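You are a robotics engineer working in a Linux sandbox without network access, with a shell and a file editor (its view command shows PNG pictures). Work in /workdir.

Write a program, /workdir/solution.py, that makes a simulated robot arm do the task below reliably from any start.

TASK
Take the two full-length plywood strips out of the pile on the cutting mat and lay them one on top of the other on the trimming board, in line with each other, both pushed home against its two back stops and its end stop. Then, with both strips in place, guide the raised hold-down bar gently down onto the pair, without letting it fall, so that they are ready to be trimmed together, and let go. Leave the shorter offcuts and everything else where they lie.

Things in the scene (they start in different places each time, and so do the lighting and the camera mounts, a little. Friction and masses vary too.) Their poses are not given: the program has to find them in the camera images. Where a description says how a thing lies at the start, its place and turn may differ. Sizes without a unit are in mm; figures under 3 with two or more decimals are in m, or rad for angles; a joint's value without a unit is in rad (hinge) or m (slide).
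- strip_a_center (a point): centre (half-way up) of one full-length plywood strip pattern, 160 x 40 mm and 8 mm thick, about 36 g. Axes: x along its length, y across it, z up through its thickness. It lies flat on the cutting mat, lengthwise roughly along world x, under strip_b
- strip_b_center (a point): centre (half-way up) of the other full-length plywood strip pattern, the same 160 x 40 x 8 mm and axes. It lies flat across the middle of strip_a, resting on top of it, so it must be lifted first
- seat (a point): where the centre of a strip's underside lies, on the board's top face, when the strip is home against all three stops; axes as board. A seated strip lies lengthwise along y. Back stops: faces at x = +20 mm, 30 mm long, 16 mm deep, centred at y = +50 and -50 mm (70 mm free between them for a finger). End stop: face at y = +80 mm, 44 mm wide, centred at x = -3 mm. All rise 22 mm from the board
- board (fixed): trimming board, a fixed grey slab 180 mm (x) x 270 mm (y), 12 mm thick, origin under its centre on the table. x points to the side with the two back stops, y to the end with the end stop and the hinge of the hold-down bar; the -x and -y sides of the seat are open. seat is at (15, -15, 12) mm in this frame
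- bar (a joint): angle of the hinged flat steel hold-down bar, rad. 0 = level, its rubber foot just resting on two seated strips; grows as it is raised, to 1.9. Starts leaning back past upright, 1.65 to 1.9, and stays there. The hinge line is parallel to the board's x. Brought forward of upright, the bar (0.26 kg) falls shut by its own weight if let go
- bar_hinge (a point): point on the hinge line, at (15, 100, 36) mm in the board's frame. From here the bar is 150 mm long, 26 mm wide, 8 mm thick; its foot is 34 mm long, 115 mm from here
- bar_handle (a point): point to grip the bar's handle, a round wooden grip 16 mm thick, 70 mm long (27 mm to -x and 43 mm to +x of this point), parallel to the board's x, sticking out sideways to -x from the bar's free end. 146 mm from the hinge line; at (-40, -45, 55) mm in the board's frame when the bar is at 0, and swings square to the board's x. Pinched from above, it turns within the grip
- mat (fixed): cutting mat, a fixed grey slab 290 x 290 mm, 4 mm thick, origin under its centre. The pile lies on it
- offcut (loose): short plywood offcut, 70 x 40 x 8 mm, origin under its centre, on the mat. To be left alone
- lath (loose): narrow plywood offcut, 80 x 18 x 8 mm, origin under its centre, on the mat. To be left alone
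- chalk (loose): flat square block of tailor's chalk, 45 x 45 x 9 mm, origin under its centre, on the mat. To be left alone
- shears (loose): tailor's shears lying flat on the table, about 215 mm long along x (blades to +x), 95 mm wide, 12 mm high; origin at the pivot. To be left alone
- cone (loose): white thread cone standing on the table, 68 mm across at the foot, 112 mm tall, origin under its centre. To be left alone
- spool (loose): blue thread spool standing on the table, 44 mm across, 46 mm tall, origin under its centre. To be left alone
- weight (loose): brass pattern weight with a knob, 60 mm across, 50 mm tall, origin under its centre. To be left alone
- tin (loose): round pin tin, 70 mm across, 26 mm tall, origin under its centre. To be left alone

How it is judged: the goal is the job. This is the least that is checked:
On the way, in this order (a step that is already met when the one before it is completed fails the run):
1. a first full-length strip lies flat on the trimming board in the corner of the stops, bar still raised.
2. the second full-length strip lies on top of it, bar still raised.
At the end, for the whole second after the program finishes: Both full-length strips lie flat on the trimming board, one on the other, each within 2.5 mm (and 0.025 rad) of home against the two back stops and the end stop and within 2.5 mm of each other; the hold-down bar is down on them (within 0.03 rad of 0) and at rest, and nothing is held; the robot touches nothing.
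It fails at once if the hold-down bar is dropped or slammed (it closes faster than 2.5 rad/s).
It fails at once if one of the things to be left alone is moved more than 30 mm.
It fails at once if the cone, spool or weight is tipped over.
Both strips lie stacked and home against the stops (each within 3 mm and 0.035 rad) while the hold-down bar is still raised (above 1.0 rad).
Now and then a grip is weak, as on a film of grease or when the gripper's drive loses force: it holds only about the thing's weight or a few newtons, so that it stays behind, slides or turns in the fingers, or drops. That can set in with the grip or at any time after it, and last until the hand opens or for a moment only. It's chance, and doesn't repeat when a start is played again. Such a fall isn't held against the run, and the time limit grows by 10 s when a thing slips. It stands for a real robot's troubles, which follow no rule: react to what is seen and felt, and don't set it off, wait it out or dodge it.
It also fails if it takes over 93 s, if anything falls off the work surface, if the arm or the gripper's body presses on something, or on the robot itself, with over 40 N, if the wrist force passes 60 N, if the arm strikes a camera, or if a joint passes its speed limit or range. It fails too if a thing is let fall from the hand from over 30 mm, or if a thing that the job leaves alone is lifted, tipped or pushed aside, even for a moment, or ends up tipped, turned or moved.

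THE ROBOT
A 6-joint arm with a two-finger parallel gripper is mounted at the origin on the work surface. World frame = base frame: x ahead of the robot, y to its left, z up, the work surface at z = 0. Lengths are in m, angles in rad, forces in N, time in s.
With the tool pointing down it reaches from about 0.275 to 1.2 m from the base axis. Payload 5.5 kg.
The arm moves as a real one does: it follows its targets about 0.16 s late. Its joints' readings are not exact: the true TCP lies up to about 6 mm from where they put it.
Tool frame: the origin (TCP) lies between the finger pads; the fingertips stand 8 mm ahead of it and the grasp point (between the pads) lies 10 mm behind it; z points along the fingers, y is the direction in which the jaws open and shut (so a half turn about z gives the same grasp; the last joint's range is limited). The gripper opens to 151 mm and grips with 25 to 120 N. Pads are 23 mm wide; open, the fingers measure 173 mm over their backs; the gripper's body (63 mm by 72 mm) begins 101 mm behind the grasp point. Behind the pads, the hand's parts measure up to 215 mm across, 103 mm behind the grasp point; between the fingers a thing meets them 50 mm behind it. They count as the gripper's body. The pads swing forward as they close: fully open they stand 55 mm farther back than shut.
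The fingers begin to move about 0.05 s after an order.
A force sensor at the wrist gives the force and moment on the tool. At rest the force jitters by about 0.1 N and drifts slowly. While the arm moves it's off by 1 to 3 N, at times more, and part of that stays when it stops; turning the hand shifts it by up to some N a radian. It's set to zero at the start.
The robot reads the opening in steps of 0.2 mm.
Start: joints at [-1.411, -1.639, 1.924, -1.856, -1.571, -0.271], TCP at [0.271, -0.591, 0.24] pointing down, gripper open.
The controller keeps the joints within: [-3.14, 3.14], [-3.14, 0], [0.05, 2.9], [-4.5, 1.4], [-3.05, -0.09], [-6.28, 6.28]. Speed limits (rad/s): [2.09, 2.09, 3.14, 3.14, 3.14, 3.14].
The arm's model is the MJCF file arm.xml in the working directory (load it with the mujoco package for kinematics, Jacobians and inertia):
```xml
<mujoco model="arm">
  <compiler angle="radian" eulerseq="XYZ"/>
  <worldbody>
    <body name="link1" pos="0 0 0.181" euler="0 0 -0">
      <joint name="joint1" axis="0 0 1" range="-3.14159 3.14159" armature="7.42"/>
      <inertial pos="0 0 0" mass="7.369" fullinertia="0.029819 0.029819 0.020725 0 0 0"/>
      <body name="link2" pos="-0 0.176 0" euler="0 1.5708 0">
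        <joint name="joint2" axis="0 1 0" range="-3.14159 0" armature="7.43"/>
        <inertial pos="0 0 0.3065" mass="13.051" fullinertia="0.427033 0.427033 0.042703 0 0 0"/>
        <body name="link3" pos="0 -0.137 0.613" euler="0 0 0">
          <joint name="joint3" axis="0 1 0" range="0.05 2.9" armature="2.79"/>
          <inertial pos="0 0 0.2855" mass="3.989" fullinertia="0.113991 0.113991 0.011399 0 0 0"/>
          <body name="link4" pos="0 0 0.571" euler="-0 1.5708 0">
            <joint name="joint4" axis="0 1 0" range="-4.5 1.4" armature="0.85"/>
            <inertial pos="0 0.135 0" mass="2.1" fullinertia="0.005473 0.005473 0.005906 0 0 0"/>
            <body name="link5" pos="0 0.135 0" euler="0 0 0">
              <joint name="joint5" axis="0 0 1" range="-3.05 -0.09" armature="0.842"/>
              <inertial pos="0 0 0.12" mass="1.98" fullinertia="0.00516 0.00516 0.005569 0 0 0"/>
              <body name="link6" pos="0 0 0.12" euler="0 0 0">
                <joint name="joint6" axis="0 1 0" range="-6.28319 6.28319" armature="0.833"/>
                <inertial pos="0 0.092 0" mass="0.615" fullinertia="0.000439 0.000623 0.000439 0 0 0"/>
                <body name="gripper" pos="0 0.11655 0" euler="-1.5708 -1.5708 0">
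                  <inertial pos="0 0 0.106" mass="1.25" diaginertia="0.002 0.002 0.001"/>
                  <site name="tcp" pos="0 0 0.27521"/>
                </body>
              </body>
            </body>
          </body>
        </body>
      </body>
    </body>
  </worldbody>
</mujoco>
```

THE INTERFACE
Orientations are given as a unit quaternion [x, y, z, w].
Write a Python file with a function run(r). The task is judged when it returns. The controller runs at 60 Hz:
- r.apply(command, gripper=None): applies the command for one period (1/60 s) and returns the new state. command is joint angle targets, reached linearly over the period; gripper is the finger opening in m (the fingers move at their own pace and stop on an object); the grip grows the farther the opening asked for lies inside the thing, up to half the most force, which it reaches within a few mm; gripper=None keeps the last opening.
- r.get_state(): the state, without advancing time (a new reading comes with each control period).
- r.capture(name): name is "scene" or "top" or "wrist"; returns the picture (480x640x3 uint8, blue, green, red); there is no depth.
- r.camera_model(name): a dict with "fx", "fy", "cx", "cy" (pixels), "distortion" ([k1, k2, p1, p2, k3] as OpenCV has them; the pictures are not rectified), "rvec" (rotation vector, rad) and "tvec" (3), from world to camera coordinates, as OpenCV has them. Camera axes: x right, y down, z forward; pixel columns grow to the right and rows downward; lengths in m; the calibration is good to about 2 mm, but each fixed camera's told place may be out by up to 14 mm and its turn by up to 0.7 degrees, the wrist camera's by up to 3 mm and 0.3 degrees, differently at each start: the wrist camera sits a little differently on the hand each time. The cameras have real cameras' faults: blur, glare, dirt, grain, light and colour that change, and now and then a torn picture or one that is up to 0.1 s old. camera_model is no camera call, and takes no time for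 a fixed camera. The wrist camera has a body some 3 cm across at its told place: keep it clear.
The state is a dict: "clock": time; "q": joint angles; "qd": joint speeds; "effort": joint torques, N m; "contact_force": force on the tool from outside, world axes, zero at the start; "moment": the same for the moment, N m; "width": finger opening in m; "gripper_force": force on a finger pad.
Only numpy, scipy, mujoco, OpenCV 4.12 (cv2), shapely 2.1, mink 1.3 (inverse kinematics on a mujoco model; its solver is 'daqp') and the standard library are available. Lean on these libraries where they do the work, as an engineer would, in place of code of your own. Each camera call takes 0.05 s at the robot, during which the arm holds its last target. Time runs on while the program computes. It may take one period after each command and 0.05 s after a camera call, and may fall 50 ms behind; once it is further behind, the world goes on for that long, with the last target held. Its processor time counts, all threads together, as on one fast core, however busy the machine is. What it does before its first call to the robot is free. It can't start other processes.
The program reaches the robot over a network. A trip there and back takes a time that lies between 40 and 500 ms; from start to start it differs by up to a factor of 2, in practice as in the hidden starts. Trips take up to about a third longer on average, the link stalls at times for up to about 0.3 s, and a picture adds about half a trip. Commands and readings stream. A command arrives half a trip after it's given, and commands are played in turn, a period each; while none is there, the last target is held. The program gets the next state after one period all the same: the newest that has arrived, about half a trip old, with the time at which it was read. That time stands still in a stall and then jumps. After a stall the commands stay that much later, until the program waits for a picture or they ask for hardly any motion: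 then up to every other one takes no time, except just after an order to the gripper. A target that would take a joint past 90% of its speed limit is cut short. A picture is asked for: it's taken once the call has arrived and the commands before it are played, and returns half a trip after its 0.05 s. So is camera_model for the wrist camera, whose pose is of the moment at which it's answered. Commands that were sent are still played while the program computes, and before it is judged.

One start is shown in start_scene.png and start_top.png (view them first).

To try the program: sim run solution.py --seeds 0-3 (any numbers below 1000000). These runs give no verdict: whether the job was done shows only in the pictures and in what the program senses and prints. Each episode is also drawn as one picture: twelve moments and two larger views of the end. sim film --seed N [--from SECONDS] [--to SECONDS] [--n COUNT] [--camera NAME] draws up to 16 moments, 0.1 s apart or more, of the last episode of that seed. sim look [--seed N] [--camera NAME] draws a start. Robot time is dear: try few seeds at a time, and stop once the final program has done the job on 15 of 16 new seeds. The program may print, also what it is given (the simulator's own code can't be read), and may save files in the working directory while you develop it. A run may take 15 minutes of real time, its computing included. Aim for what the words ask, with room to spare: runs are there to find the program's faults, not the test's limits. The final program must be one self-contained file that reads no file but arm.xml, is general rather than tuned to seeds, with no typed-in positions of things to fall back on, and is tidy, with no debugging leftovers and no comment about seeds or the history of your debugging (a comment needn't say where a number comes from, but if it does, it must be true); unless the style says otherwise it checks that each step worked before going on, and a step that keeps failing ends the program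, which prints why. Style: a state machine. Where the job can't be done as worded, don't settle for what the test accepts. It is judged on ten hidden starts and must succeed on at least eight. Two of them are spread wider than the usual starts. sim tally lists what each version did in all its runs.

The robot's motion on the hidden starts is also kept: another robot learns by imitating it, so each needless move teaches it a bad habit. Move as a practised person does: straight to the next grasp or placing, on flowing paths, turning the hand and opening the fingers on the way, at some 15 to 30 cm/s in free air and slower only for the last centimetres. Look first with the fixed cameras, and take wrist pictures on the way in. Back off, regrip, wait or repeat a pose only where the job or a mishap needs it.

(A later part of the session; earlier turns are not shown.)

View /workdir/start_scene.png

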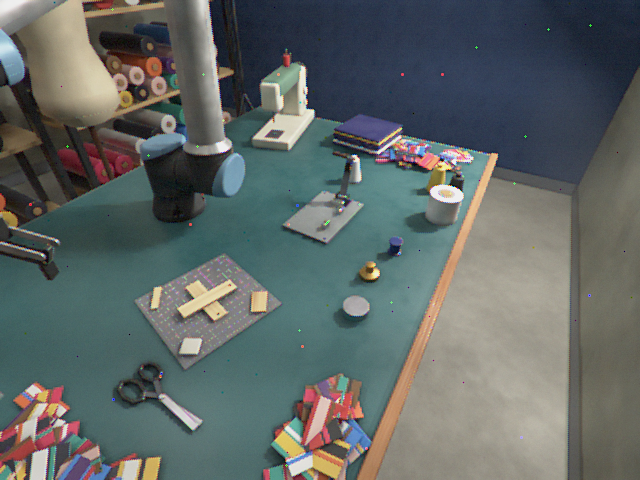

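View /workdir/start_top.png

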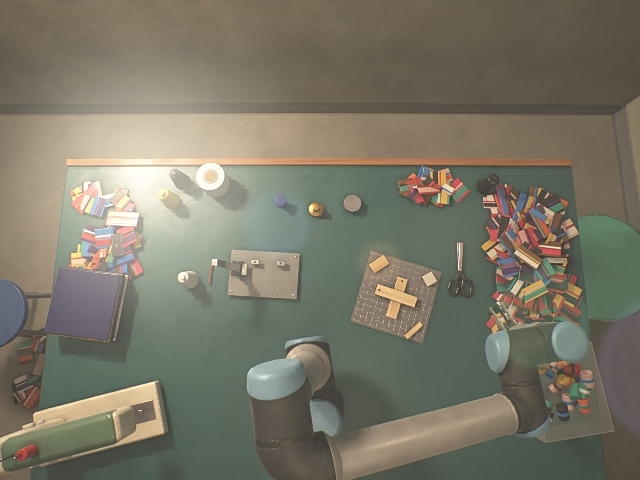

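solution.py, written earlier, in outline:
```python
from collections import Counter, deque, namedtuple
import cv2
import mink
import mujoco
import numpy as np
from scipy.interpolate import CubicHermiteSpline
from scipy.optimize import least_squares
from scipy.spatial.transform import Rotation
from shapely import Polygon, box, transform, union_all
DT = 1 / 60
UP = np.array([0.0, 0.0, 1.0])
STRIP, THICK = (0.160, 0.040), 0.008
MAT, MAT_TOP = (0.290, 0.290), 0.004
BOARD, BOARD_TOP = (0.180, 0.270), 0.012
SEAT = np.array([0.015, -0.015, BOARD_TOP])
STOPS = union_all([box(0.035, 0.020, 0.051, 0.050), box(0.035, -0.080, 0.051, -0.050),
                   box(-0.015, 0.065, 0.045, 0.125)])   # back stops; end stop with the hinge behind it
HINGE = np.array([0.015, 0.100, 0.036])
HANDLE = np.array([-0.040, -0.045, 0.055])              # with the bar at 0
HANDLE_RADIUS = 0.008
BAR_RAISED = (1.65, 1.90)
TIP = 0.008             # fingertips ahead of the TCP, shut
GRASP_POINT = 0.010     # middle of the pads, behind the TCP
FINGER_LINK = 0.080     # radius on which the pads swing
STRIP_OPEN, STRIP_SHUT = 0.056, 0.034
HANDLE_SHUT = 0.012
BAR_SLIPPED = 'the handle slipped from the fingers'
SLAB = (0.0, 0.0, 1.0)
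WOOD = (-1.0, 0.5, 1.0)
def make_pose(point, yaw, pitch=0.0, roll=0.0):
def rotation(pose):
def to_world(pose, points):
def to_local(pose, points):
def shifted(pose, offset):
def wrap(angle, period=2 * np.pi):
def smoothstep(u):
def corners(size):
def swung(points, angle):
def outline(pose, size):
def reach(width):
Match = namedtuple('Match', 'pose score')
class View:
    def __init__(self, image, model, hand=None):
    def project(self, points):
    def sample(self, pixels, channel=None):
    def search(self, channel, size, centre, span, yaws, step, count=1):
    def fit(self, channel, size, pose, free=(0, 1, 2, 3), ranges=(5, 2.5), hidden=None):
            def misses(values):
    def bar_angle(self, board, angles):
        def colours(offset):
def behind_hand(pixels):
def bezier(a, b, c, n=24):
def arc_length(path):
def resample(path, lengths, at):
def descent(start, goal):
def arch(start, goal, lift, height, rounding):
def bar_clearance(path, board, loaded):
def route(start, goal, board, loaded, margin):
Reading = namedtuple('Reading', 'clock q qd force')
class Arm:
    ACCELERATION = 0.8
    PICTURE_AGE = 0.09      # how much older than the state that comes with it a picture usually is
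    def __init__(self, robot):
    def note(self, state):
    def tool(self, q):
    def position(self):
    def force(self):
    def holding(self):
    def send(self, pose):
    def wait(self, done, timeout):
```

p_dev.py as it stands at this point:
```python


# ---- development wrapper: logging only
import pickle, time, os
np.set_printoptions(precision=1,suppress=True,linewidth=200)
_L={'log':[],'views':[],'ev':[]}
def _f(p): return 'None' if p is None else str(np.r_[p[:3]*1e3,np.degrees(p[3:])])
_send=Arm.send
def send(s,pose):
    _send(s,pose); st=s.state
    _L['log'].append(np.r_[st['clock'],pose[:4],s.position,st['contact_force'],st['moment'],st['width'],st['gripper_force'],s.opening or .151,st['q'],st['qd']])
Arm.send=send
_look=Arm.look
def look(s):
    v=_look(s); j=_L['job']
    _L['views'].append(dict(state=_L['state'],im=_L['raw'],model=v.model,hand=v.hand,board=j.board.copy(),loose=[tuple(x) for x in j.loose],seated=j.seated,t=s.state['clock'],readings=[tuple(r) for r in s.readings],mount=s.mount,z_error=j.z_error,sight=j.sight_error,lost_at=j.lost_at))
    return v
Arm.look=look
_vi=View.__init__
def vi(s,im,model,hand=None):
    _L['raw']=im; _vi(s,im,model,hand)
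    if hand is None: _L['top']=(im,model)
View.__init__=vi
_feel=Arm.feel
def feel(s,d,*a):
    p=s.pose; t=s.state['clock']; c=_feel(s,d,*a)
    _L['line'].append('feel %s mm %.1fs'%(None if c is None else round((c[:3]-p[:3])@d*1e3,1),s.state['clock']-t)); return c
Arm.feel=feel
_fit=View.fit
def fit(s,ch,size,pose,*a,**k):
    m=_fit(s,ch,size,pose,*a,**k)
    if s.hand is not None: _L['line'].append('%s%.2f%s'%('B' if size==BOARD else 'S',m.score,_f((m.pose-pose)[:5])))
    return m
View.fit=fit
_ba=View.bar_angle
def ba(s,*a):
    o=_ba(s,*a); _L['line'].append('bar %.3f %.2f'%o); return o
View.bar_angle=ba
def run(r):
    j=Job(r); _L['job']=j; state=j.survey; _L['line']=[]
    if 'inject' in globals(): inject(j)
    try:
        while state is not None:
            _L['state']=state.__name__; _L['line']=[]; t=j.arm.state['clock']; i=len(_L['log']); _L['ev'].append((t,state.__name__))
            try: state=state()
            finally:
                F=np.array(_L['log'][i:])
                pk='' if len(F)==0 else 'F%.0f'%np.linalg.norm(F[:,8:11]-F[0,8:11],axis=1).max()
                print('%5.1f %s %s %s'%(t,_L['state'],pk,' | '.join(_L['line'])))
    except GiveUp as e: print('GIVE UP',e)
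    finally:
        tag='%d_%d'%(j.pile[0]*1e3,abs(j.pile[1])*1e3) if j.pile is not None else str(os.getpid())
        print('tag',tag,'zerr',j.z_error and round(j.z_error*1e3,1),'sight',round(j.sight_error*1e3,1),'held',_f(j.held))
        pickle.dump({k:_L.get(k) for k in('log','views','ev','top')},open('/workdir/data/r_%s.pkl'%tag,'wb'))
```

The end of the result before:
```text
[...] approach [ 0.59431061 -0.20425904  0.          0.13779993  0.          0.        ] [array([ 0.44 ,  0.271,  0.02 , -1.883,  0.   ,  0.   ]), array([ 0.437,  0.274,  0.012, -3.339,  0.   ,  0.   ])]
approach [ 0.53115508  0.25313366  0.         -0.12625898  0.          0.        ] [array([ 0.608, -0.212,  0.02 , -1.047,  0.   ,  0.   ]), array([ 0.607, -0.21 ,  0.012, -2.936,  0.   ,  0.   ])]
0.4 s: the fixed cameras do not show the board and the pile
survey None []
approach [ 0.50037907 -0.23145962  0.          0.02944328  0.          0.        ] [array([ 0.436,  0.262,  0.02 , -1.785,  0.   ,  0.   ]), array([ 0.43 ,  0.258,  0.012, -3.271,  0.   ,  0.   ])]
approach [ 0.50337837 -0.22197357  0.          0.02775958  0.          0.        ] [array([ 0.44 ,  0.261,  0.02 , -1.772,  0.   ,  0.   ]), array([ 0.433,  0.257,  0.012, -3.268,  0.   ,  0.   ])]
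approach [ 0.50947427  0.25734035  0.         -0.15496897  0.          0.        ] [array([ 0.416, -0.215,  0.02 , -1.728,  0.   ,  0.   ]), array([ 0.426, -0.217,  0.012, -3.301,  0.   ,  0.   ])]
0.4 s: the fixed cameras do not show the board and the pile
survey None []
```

```bash
cd /workdir; time sim run dev.py --seeds 11-12
```

```text
seed 11: ran (33.3 s, 0.13 s of it while the program computed)
  peaks (forces smoothed over 0.04 s; joint_speed as a share of its limit): {'wrist_N': 36.02, 'joint_speed': 0.38}
  printed:
      0.0 survey  
      0.0 approach F3 
      2.6 sight_pile  S1.00[-0.6  1.1 -2.9 -0.6  0. ] | S0.72[ 1.4  0.2 -3.9 -0.7  0. ]
      2.7 grasp F37 feel 5.6 mm 1.3s
      5.4 carry F33 
      8.0 aim  B1.00[ 0.6 -3.2 -2.1 -0.4  0. ] | S0.80[-0.9  2.4 -9.4 -0.3  4.1]
      8.2 seat F19 feel 11.7 mm 2.3s | feel 3.8 mm 0.5s | feel 5.2 mm 0.6s
     12.5 check_seat  B0.97[ 0.1  0.4 -2.1 -0.   0. ] | S0.74[ 0.3 -0.3  0.   0.1  0. ]
     12.7 approach F5 
     15.4 sight_strip  S0.98[ 1.2 -0.  -0.2  0.3  0. ]
     15.7 grasp F42 
     16.9 carry F36 
     19.8 aim  B1.00[ 0.1 -0.3 -1.6 -0.   0. ] | S0.73[-1.   1.9 -7.8 -0.3  3. ]
     19.9 seat F20 feel 9.8 mm 2.1s | feel 3.7 mm 0.5s | feel 5.0 mm 0.6s
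     24.0 check_seat  B1.00[-0.1  0.2 -2.1  0.   0. ] | S0.75[0.4 0.2 0.  0.1 0. ]
     24.1 reach_handle F4 
     26.3 sight_handle  B0.94[ 0.6 -5.1  1.4  0.1  0. ] | bar 1.828 0.80
     26.4 grasp_handle F15 
     27.6 lower_bar F34 feel 6.3 mm 1.2s
    final -0.011999999999999927 0.8103038 True
     31.8 check_job  B0.98[-0.3  0.7 -3.6 -0.1  0. ] | bar -0.012 0.81 | S0.64[ 0.1 -0.1  0.   0.1  0. ]
    tag 432_224 zerr -3.5 sight 0.6 held [-1.8 -1.3 -6.9 -0.3  3.   0. ]
seed 12: ran (37.21 s, 0.14 s of it while the program computed)
  peaks (forces smoothed over 0.04 s; joint_speed as a share of its limit): {'wrist_N': 28.67, 'joint_speed': 0.4}
  printed:
      0.0 survey  
      0.0 approach F3 
      4.2 sight_pile  S1.00[-0.4 -0.1 -1.5  0.3  0. ] | S0.77[-0.6  0.4 -0.2  0.7  0. ]
      4.5 grasp F33 feel 7.2 mm 1.6s
      7.5 carry F34 
    11.5 s: the wrist camera does not show the board
     11.3 aim  B0.00[ 3.6  2.7 -2.   0.2  0. ]
     11.5 aim  B0.99[4.7 2.2 0.5 0.2 0. ] | S0.77[ 1.1  0.9 -2.5 -0.1  0.4]
     11.6 seat F16 feel 5.0 mm 1.3s | feel 3.7 mm 0.5s | feel 4.7 mm 0.6s
     14.9 check_seat  B0.98[-0.5  0.8  0.   0.1  0. ] | S0.70[ 0.3 -0.8  0.  -0.3  0. ]
     15.1 approach F4 
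     18.6 sight_strip  S1.00[-0.9 -0.2 -0.6 -0.   0. ]
     18.7 grasp F42 
     19.9 carry F37 
     23.9 aim  B1.00[ 0.5 -0.4  1.  -0.1  0. ] | S0.75[ 1.1  0.8 -2.  -0.2  0.1]
     24.0 seat F22 feel 4.3 mm 1.1s | feel 3.8 mm 0.5s | feel 4.2 mm 0.5s
     27.1 check_seat  B1.00[-0.5  0.3  0.1  0.1  0. ] | S0.77[ 0.2 -0.2  0.  -0.3  0. ]
     27.2 reach_handle F3 
     29.3 sight_handle  B0.94[ 1.6  2.6  1.5 -0.2  0. ] | bar 1.812 0.73
     29.5 grasp_handle F21 
     30.8 lower_bar F21 feel 10.9 mm 2.0s
    final -0.05999999999999997 0.77473223 False
     35.8 check_job  B0.98[ 1.7  2.1  0.2 -0.   0. ] | bar -0.060 0.77 | S0.00[-0.1 -0.5  0.   0.2  0. ]
    tag 481_270 zerr -3.7 sight 2.2 held [-0.9  1.  -1.2 -0.2  0.1  0. ]
seed 11 drawn, picture: /workdir/pics/film_10_11.png
seed 12 drawn, picture: /workdir/pics/film_10_12.png
2 run

real	1m39.030s
user	0m0.037s
sys	0m0.012s
```

View /workdir/pics/film_10_12.png

```bash
cd /workdir; cat > show.py <<'E'
import pickle,sys,cv2,numpy as np
def sheet(tag,out='z.png',states=None):
    D=pickle.load(open('data/r_%s.pkl'%tag,'rb')); T=[]
    for v in D['views']:
        if states and v['state'] not in states: continue
        im=v['im'].copy(); cv2.putText(im,'%s %.1f'%(v['state'],v['t']),(5,20),0,.6,(0,255,255),2); T.append(im)
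    while len(T)%3: T.append(T[0]*0)
    cv2.imwrite(out,cv2.vconcat([cv2.hconcat(T[i:i+3]) for i in range(0,len(T),3)]))
if __name__=='__main__': sheet(sys.argv[1],states=sys.argv[2:])
E
python show.py 481_270; python -c "import matplotlib" ; cat > tr.py <<'E'
import pickle,sys,numpy as np
np.set_printoptions(precision=1,suppress=True,linewidth=200)
L=np.array(pickle.load(open('data/r_%s.pkl'%sys.argv[1],'rb'))['log']); a,b,k=float(sys.argv[2]),float(sys.argv[3]),int(sys.argv[4])
for l in L[(L[:,0]>=a)&(L[:,0]<=b)][::k]: print('%.2f'%l[0],l[1:4]*1e3,l[5:8]*1e3,l[8:11],'w %.1f g %.0f'%(l[14]*1e3,l[15]))
E
python tr.py 432_224 27 31.5 6; echo; python tr.py 481_270 30.3 35.3 6; echo;  python tr.py 481_270 18.9 20.5 3
```

View /workdir/z.png

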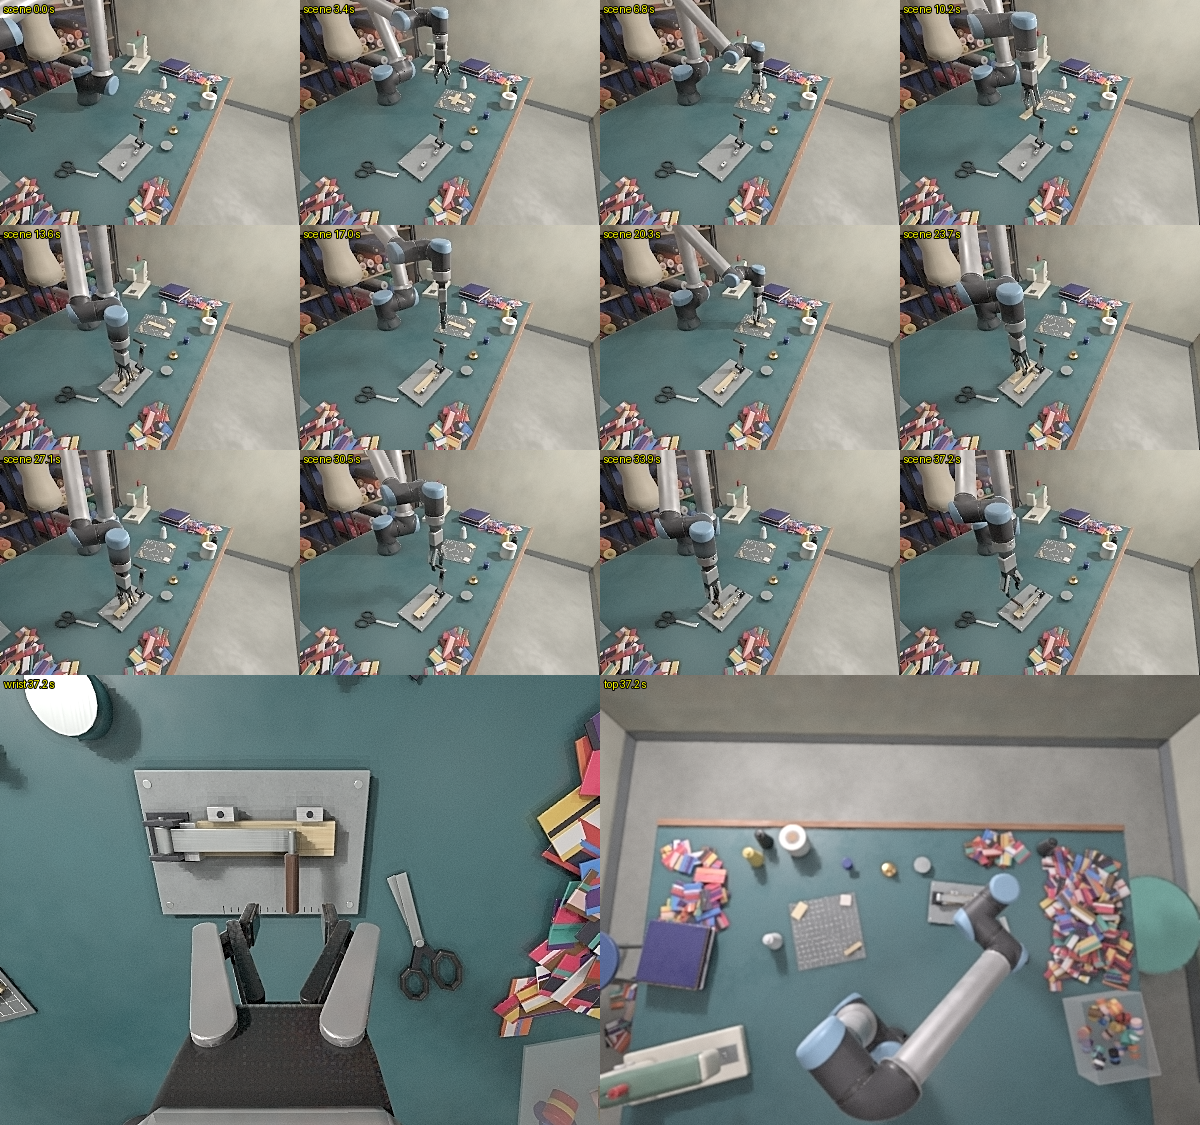

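```text
27.00 [414.8 400.8 162.9] [414.8 400.6 179.6] [ 2.   0.9 -0.3] w 56.0 g 0
27.10 [414.8 400.8 159.6] [414.7 400.7 170.1] [ 1.9  0.4 -0.7] w 56.0 g 0
27.20 [414.8 400.8 157.9] [414.7 400.7 164.1] [ 2.   0.1 -0.2] w 56.0 g 0
27.29 [414.8 400.8 157.9] [414.7 400.7 160.6] [1.8 0.5 0. ] w 56.0 g 0
27.40 [414.8 400.8 157.9] [414.8 400.7 158.6] [ 1.8  0.7 -0.3] w 53.5 g 0
27.50 [414.8 400.8 157.9] [414.8 400.8 158.1] [2.2 0.2 0.1] w 37.6 g 0
27.59 [414.8 400.8 157.9] [414.8 400.8 157.9] [1.7 0.  0. ] w 23.0 g 0
27.70 [414.6 399.1 158.5] [414.9 401.2 158.2] [-0.6  3.1  4.8] w 13.3 g 44
27.80 [413.3 390.1 161.8] [414.9 401.  158.3] [0.2 4.2 4. ] w 13.3 g 44
27.90 [411.2 375.8 165.6] [414.5 397.9 159.5] [0.5 6.5 3.8] w 13.3 g 44
28.00 [409.1 361.2 167.9] [413.3 389.5 162.5] [-1.5 11.4  6.2] w 13.3 g 44
28.09 [407.  346.4 168.7] [411.8 378.4 165.9] [-5.7 11.  14.7] w 13.3 g 44
28.20 [404.8 331.6 168. ] [409.6 362.7 168.1] [-2.1  6.9  6.1] w 13.3 g 44
28.30 [402.7 316.9 165.7] [407.5 348.  168.9] [-1.8  6.6  6.5] w 13.3 g 44
28.40 [400.6 302.5 161.9] [405.3 333.1 168.1] [-1.5  5.2  5.3] w 13.3 g 44
28.50 [398.6 288.6 156.7] [403.3 318.4 165.9] [-0.1  5.5  4.8] w 13.3 g 43
28.60 [396.7 275.3 150. ] [401.2 304.1 162.2] [-0.1  4.4  3.8] w 13.3 g 43
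28.70 [394.8 262.8 142. ] [399.2 290.1 157. ] [0.6 4.  3.9] w 13.3 g 43
28.80 [393.2 251.1 132.8] [397.2 276.8 150.4] [0.4 3.4 3.5] w 13.3 g 43
28.90 [391.6 240.4 122.4] [395.4 264.2 142.5] [0.8 2.9 3.7] w 13.3 g 43
29.00 [390.2 230.9 110.9] [393.7 252.5 133.3] [0.2 3.5 3.5] w 13.3 g 42
29.10 [389.  222.5  98.5] [392.  241.8 122.9] [-0.2  3.5  2.5] w 13.3 g 42
29.20 [388.  215.4  85.3] [390.6 232.2 111.5] [-0.3  3.4  3.2] w 13.3 g 42
29.30 [387.2 210.1  72.4] [389.3 223.7  99.1] [-1.3  2.3  3.5] w 13.1 g 41
29.40 [386.8 207.3  64. ] [388.2 216.7  86.1] [-1.2  2.4  2.6] w 13.1 g 40
29.50 [386.6 206.   59. ] [387.4 211.6  74.2] [0.7 5.1 0.4] w 13.1 g 39
29.60 [386.5 205.2  55.9] [387.  208.8  65.7] [ 2.   8.7 -0.5] w 13.1 g 39
29.70 [386.5 204.9  54.4] [386.7 207.2  60.2] [ 2.5 11.4 -0.8] w 13.1 g 39
29.80 [386.5 204.9  54.4] [386.6 206.4  56.8] [ 2.8 13.3 -0.8] w 13.1 g 38
29.90 [386.4 204.8  53.8] [386.6 206.1  55.3] [ 3.  13.5 -0.3] w 13.1 g 38
30.00 [386.4 204.6  53. ] [386.5 205.9  54.6] [ 1.9 13.8  0.1] w 13.1 g 38
30.10 [386.4 204.5  52.2] [386.5 205.8  53.9] [ 1.6 13.6 -0.1] w 13.1 g 38
30.20 [386.4 204.4  51.5] [386.4 205.7  53.1] [ 1.3 13.5  0.2] w 13.1 g 38
30.30 [386.4 204.2  50.7] [386.5 205.5  52.4] [ 1.4 13.6  0.1] w 13.1 g 38
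30.40 [386.3 204.1  50. ] [386.4 205.4  51.6] [ 1.8 13.5  0.1] w 13.1 g 38
30.50 [386.3 203.9  49.2] [386.4 205.3  50.9] [ 1.6 13.9 -0. ] w 13.1 g 38
30.60 [386.3 203.8  48.5] [386.4 205.2  50.1] [ 1.9 14.2  0.3] w 13.1 g 38
30.70 [386.3 203.7  47.7] [386.3 205.   49.4] [ 1.7 14.1  0.4] w 13.1 g 38
30.80 [386.3 203.6  46.9] [386.3 204.9  48.6] [ 1.5 14.2  0.1] w 13.1 g 38
30.90 [386.3 203.8  48.2] [386.3 204.8  47.9] [-5.8 14.1 14.8] w 13.1 g 40
31.00 [386.3 203.8  48.2] [386.5 204.8  47.8] [-16.7  13.6  32.2] w 13.1 g 42
31.10 [386.3 203.8  49.2] [386.3 203.9  47.9] [1.7 0.6 0.1] w 26.1 g 0
31.20 [386.3 203.8  57.5] [386.3 203.8  48.1] [ 1.6  0.5 -0.1] w 42.1 g 0
31.30 [386.3 203.8  73.9] [386.  203.7  50.6] [ 1.6  0.6 -0.9] w 55.6 g 0
31.40 [386.3 203.8  95.5] [386.  203.7  59.1] [ 1.8  0.5 -1.5] w 56.0 g 0
31.50 [386.3 203.8 110.4] [386.2 203.7  74.7] [ 1.8  0.6 -0.6] w 56.0 g 0

30.30 [ 579.9 -141.4  158.6] [ 579.8 -141.4  167.5] [ 0.7 -0.9 -0.1] w 56.0 g 0
30.40 [ 579.9 -141.4  158.6] [ 579.9 -141.4  163.7] [ 0.3 -1.2  0.3] w 56.0 g 0
30.50 [ 579.9 -141.4  158.6] [ 579.9 -141.4  160.6] [ 0.3 -0.9  0.3] w 56.0 g 0
30.60 [ 579.9 -141.4  158.6] [ 579.8 -141.4  159.2] [ 0.1 -1.5 -0.3] w 49.6 g 0
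30.70 [ 579.9 -141.4  158.6] [ 579.9 -141.4  158.7] [ 0.6 -0.9  0.1] w 33.8 g 0
30.80 [ 579.9 -141.4  158.6] [ 579.9 -141.4  158.6] [-0.5  1.1  4.3] w 17.8 g 3
30.90 [ 579.6 -144.1  159.6] [ 580.  -141.2  158.9] [-3.9  4.1  9.3] w 13.3 g 44
31.00 [ 578.6 -154.5  163. ] [ 580.  -141.5  159. ] [-3.1  5.2  8.3] w 13.3 g 44
31.10 [ 577.1 -169.   166.4] [ 579.6 -144.8  160.3] [-3.4  8.5 11.5] w 13.3 g 44
31.20 [ 575.5 -183.9  168.2] [ 578.8 -153.7  163.2] [-3.2  9.6 11.6] w 13.3 g 44
31.30 [ 574.  -198.8  168.5] [ 577.5 -166.8  165.9] [-0.4  6.3  8.1] w 13.3 g 44
31.40 [ 572.5 -213.6  167.3] [ 576.2 -181.2  167.8] [-0.3  6.   6.3] w 13.3 g 44
31.42 [ 571.  -228.3  164.5] [ 575.9 -183.7  168. ] [0.9 6.  6.5] w 13.3 g 44
31.60 [ 569.5 -242.6  160.2] [ 573.7 -207.7  168. ] [1.6 2.3 8.2] w 13.3 g 44
31.70 [ 568.1 -256.4  154.5] [ 573.  -215.3  167.4] [0.9 3.  6.7] w 13.3 g 43
31.80 [ 566.8 -269.5  147.4] [ 571.8 -226.9  164.9] [3.9 2.6 4.5] w 13.3 g 44
31.90 [ 565.5 -281.9  139. ] [ 570.5 -240.4  160.9] [3.8 2.5 5.2] w 13.3 g 44
32.00 [ 564.3 -293.3  129.4] [ 569.1 -254.   155.4] [4.4 1.7 4. ] w 13.3 g 44
32.10 [ 563.3 -303.7  118.6] [ 567.8 -267.2  148.6] [4.6 2.6 4.1] w 13.3 g 44
32.20 [ 562.3 -312.9  106.9] [ 566.5 -279.7  140.4] [5.7 1.1 3.4] w 13.3 g 44
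32.30 [ 561.5 -320.9   94.2] [ 565.3 -291.2  130.9] [ 4.3 -0.1  6.3] w 13.3 g 44
32.40 [ 560.8 -327.6   80.8] [ 564.3 -302.1  120.7] [ 3.1 -1.4  6.9] w 13.3 g 43
32.50 [ 560.4 -332.    69.1] [ 563.3 -311.5  109. ] [ 3.1 -2.4  5.7] w 13.3 g 43
32.58 [ 560.1 -334.3   62. ] [ 562.6 -318.5   98.6] [ 3.5 -0.5  5.1] w 13.3 g 43
32.58 [ 560.  -335.4   57.7] [ 562.6 -318.5   98.6] [ 3.5 -0.5  5.1] w 13.3 g 43
32.80 [ 559.9 -336.    55.1] [ 561.2 -330.6   72.3] [7.3 0.9 1.7] w 13.3 g 43
32.90 [ 559.9 -336.2   54.3] [ 561.  -332.8   65.5] [7.2 3.2 2.1] w 13.3 g 43
33.00 [ 559.9 -336.2   54.3] [ 560.8 -334.3   60.6] [6.9 3.9 3. ] w 13.3 g 43
33.10 [ 559.9 -336.2   54.3] [ 560.7 -335.2   57.1] [7.3 3.2 2.3] w 13.3 g 43
33.20 [ 559.9 -336.3   53.7] [ 560.6 -335.6   55.3] [7.1 3.3 2.5] w 13.3 g 43
33.30 [ 559.9 -336.4   52.8] [ 560.6 -335.7   54.6] [6.4 3.5 2.8] w 13.3 g 43
33.40 [ 559.9 -336.6   52.1] [ 560.6 -335.9   53.9] [6.4 3.7 2.8] w 13.3 g 42
33.50 [ 559.9 -336.7   51.4] [ 560.6 -336.    53.2] [6.2 2.9 2.9] w 13.3 g 42
33.60 [ 559.9 -336.8   50.7] [ 560.6 -336.2   52.4] [6.2 3.6 2.9] w 13.3 g 42
33.70 [ 559.8 -337.    49.9] [ 560.5 -336.3   51.7] [6.3 3.4 2.8] w 13.3 g 42
33.80 [ 559.8 -337.1   49.1] [ 560.5 -336.5   50.9] [6.3 2.  2.9] w 13.3 g 42
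33.90 [ 559.8 -337.2   48.4] [ 560.5 -336.6   50.2] [6.3 3.1 3.4] w 13.3 g 42
34.00 [ 559.8 -337.4   47.7] [ 560.5 -336.8   49.4] [6.  3.4 3.2] w 13.3 g 42
34.10 [ 559.8 -337.5   46.9] [ 560.5 -336.9   48.7] [6.1 2.5 3.3] w 13.3 g 42
34.20 [ 559.8 -337.6   46.1] [ 560.4 -337.    47.9] [6.3 3.4 3.2] w 13.3 g 42
34.30 [ 559.8 -337.7   45.4] [ 560.4 -337.1   47.2] [5.9 3.3 3.2] w 13.3 g 42
34.40 [ 559.8 -337.9   44.6] [ 560.4 -337.2   46.4] [5.8 2.9 3.2] w 13.3 g 42
34.50 [ 559.7 -338.    43.9] [ 560.4 -337.4   45.7] [6.1 3.3 2.8] w 13.3 g 42
34.59 [ 559.7 -338.1   43.2] [ 560.4 -337.5   45. ] [6.1 3.7 2.7] w 13.3 g 42
34.70 [ 559.7 -338.3   42.4] [ 560.4 -337.6   44.2] [6.1 3.4 3.1] w 13.3 g 42
34.80 [ 559.7 -338.4   41.6] [ 560.4 -337.7   43.4] [ 3.5  6.  12.4] w 13.3 g 43
34.90 [ 559.7 -338.1   43.5] [ 560.4 -337.9   43.2] [-4.8 14.7 29.6] w 13.3 g 46
35.00 [ 559.7 -338.1   43.9] [ 560.  -338.1   43.2] [ 0.3 -0.9  0. ] w 23.5 g 0
35.10 [ 559.7 -338.1   50.9] [ 559.8 -338.1   43.4] [ 0.8 -0.9 -0.3] w 39.6 g 0
35.20 [ 559.7 -338.1   65.9] [ 559.6 -337.9   45.2] [ 0.5 -1.2 -1.1] w 55.0 g 0
35.30 [ 559.7 -338.1   87.6] [ 559.5 -337.8   52.4] [-0.  -1.5 -1.5] w 56.0 g 0

18.91 [487.8 267.4  65.5] [489.5 266.3  85.2] [1.4 1.6 1.4] w 56.0 g 0
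18.96 [486.9 268.1  58.1] [489.5 266.4  82.3] [1.8 1.9 1.6] w 56.0 g 0
19.01 [486.2 268.7  50.6] [489.3 266.7  77.9] [2.  1.9 1.2] w 56.0 g 0
19.06 [485.7 269.   43.1] [488.7 267.1  72. ] [1.4 2.1 1.1] w 56.0 g 0
19.11 [485.6 269.1  35.7] [488.  267.6  65.5] [1.3 1.8 1.2] w 56.0 g 0
19.16 [485.6 269.1  28.6] [487.3 268.1  58.5] [0.8 2.2 0.6] w 56.0 g 0
19.21 [485.6 269.1  23. ] [486.7 268.5  51.3] [1.2 3.1 0.5] w 56.0 g 0
19.26 [485.6 269.1  18.8] [486.3 268.8  44. ] [ 1.6  1.8 -0.2] w 56.0 g 0
19.31 [485.6 269.1  15.5] [486.  269.   36.9] [ 1.5  2.1 -0.3] w 56.0 g 0
19.36 [485.6 269.1  13. ] [485.7 269.   30.5] [1.6 2.  0.2] w 56.0 g 0
19.41 [485.6 269.1  11. ] [485.7 269.   25.1] [ 1.8  2.  -0.3] w 56.0 g 0
19.46 [485.6 269.1   9.5] [485.5 269.1  20.6] [ 1.6  2.1 -0.4] w 56.0 g 0
19.51 [485.6 269.1   8.4] [485.5 269.1  17.1] [ 1.3  2.  -0.3] w 56.0 g 0
19.56 [485.6 269.1   7.5] [485.5 269.1  14.3] [ 0.9  1.6 -0.2] w 56.0 g 0
19.61 [485.6 269.1   7.5] [485.5 269.1  12. ] [ 1.4  2.1 -0.3] w 56.0 g 0
19.66 [485.6 269.1   7.5] [485.5 269.1  10.3] [1.3 1.7 0.3] w 56.0 g 0
19.71 [485.6 269.1   7.5] [485.5 269.1   9.1] [1.4 1.6 0. ] w 56.0 g 0
19.76 [485.6 269.1   7.5] [485.5 269.1   8.3] [1.7 1.5 0. ] w 56.0 g 0
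19.81 [485.6 269.1   7.5] [485.5 269.1   7.9] [ 1.9  1.5 -0.1] w 55.4 g 0
19.86 [485.6 269.1   7.5] [485.5 269.1   7.7] [1.7 1.6 0.1] w 48.2 g 0
19.91 [485.6 269.1   7.5] [485.6 269.1   7.6] [1.7 1.6 0.1] w 40.3 g 0
19.96 [485.6 269.1   8.5] [486.3 269.2   8.2] [-2.5  1.3 14.9] w 36.3 g 60
20.01 [485.6 269.1  11.6] [486.3 269.2   8.2] [-3.7  0.8 16.6] w 36.3 g 60
20.06 [485.6 269.1  16.8] [486.3 269.2   8.2] [-0.9  1.5 10.9] w 36.3 g 60
20.11 [485.6 269.1  24. ] [485.9 269.2   8.6] [ 1.   2.1 -1.1] w 36.1 g 62
20.16 [485.6 269.1  33.1] [485.5 269.1  10.1] [ 1.3  2.  -1.4] w 36.1 g 62
20.21 [485.7 268.7  44.3] [485.3 269.   13.3] [ 1.9  1.7 -1.3] w 36.1 g 62
20.26 [485.9 267.7  56.7] [485.2 269.   18.4] [ 2.4  1.2 -1.3] w 36.1 g 62
20.31 [486.3 265.7  69.1] [485.3 268.9  25.3] [ 1.3  1.9 -1.4] w 36.1 g 62
20.36 [486.9 262.8  81.1] [485.4 268.8  34.2] [ 0.7  2.6 -1.1] w 36.1 g 62
20.41 [487.7 258.8  92.9] [485.7 268.1  44.6] [ 1.   2.5 -0.8] w 36.1 g 62
20.46 [488.8 253.8 104.2] [486.1 266.9  55.8] [0.8 2.1 0.1] w 36.1 g 62
Traceback (most recent call last):
  File "<string>", line 1, in <module>
    import matplotlib
ModuleNotFoundError: No module named 'matplotlib'
```

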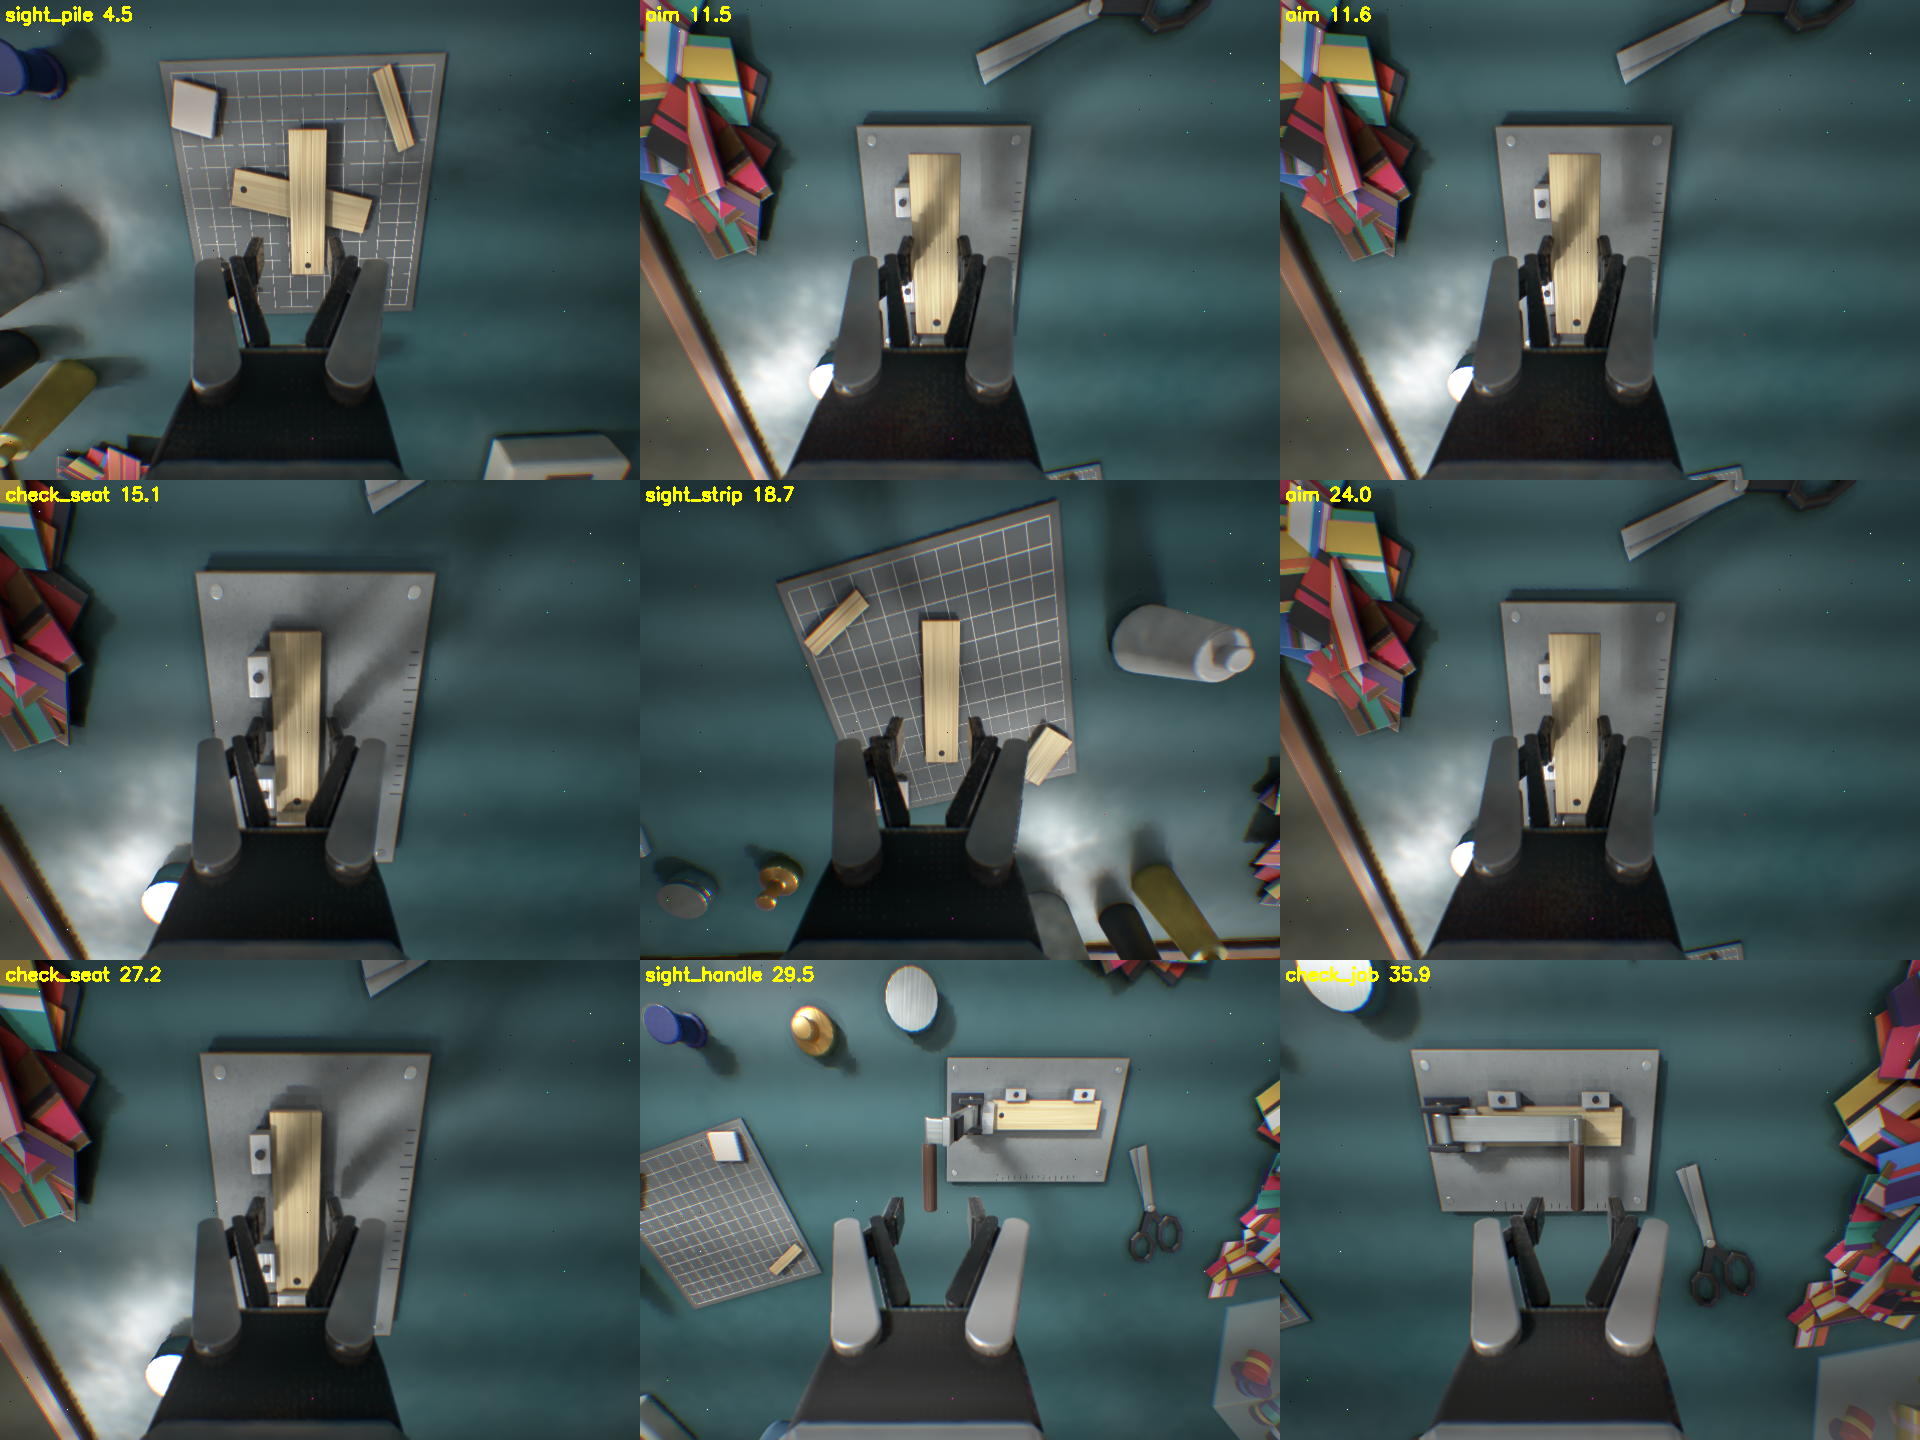

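```bash
cd /workdir; cat > t4.py <<'E'
from solution import *
import solution,pickle,glob,time
np.set_printoptions(precision=1,suppress=True,linewidth=200)
def f(p): return str(np.r_[p[:3]*1e3,np.degrees(p[3:])])
def slit(p): return behind_hand(p)&~((np.abs(p[:,0]-296)<13)&(p[:,1]<345))
for fn in sorted(glob.glob('data/r_*')):
    D=pickle.load(open(fn,'rb'))
    for v in D['views']:
        if v['state']!='aim': continue
        V=View(v['im'],v['model'],v['hand']); b=shifted(v['board'],BOARD_TOP*UP)
        for rg in ((12,),(12,5),(12,5,2.5)):
            m=V.fit(SLAB,BOARD,b,ranges=rg,hidden=behind_hand); print(f(m.pose-b),'%.2f'%m.score,end=' ')
        g=np.r_[to_world(V.hand,[0,0,.00085+v['sight']]),V.hand[3:]]; print()
        for hid in (None,slit):
          for n in (4,5):
            m=V.fit(WOOD,STRIP,g,range(n),(8,2.5),hid); print('   ',f((m.pose-g)[:5]),'%.2f'%m.score,end=' ')
        print()
E
python t4.py; python -c "
import pickle,cv2
T=[]
for t in ('432_224','481_270'):
  D=pickle.load(open('data/r_%s.pkl'%t,'rb'))
  T+=[cv2.resize(v['im'][100:370,200:400],None,fx=2.4,fy=2.4,interpolation=cv2.INTER_CUBIC) for v in D['views'] if v['state']=='aim'][:2]
cv2.imwrite('z.png',cv2.hconcat(T))"
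```

View /workdir/z.png

```text
[ 0.4 -3.2 -2.  -0.2  0.   0. ] 1.00 [ 0.6 -3.2 -2.1 -0.4  0.   0. ] 1.00 [ 0.6 -3.2 -2.1 -0.4  0.   0. ] 1.00 
    [-0.7  1.3 -2.8 -0.1  0. ] 0.59     [-0.9  2.4 -9.3 -0.3  4.1] 0.80     [-1.2  1.4 -2.7  0.4  0. ] 0.78     [-1.5  2.3 -8.2  0.3  3.4] 0.95 
[-0.  -0.4 -1.6  0.   0.   0. ] 1.00 [-0.  -0.3 -1.6  0.   0.   0. ] 1.00 [ 0.1 -0.3 -1.6 -0.   0.   0. ] 1.00 
    [-1.   1.2 -2.9  0.   0. ] 0.65     [-1.   1.9 -7.8 -0.3  3. ] 0.73     [-2.5  1.3 -3.   1.4  0. ] 0.78     [-1.1  0.5 -0.8 -0.6 -0.8] 0.60 
[ 1.8  1.4 -0.3  0.8  0.   0. ] 0.00 [ 2.6  1.4 -3.3  0.8  0.   0. ] 0.00 [ 3.6  2.7 -2.   0.2  0.   0. ] 0.00 
    [ 1.1  0.8 -1.7 -0.2  0. ] 0.75     [ 1.1  1.  -2.5 -0.2  0.5] 0.77     [ 0.9  0.8 -1.6 -0.   0. ] 0.95     [ 0.9  1.  -2.4  0.1  0.5] 0.95 
[ 1.8  1.4 -0.2  0.8  0.   0. ] 0.00 [ 5.1  1.5 -3.5  0.8  0.   0. ] 0.00 [4.7 2.2 0.5 0.2 0.  0. ] 0.99 
    [ 1.1  0.8 -1.8 -0.1  0. ] 0.76     [ 1.   0.9 -2.5 -0.1  0.4] 0.77     [ 0.9  0.8 -1.8  0.   0. ] 0.95     [ 0.9  0.9 -2.4  0.   0.4] 0.95 
[ 0.5 -0.4  1.  -0.1  0.   0. ] 1.00 [ 0.5 -0.4  1.  -0.1  0.   0. ] 1.00 [ 0.5 -0.4  1.  -0.1  0.   0. ] 1.00 
    [ 1.1  0.7 -1.8 -0.2  0. ] 0.75     [ 1.1  0.8 -2.  -0.2  0.1] 0.75     [ 0.9  0.8 -1.9  0.   0. ] 0.95     [ 0.9  0.8 -2.   0.   0. ] 0.95
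```

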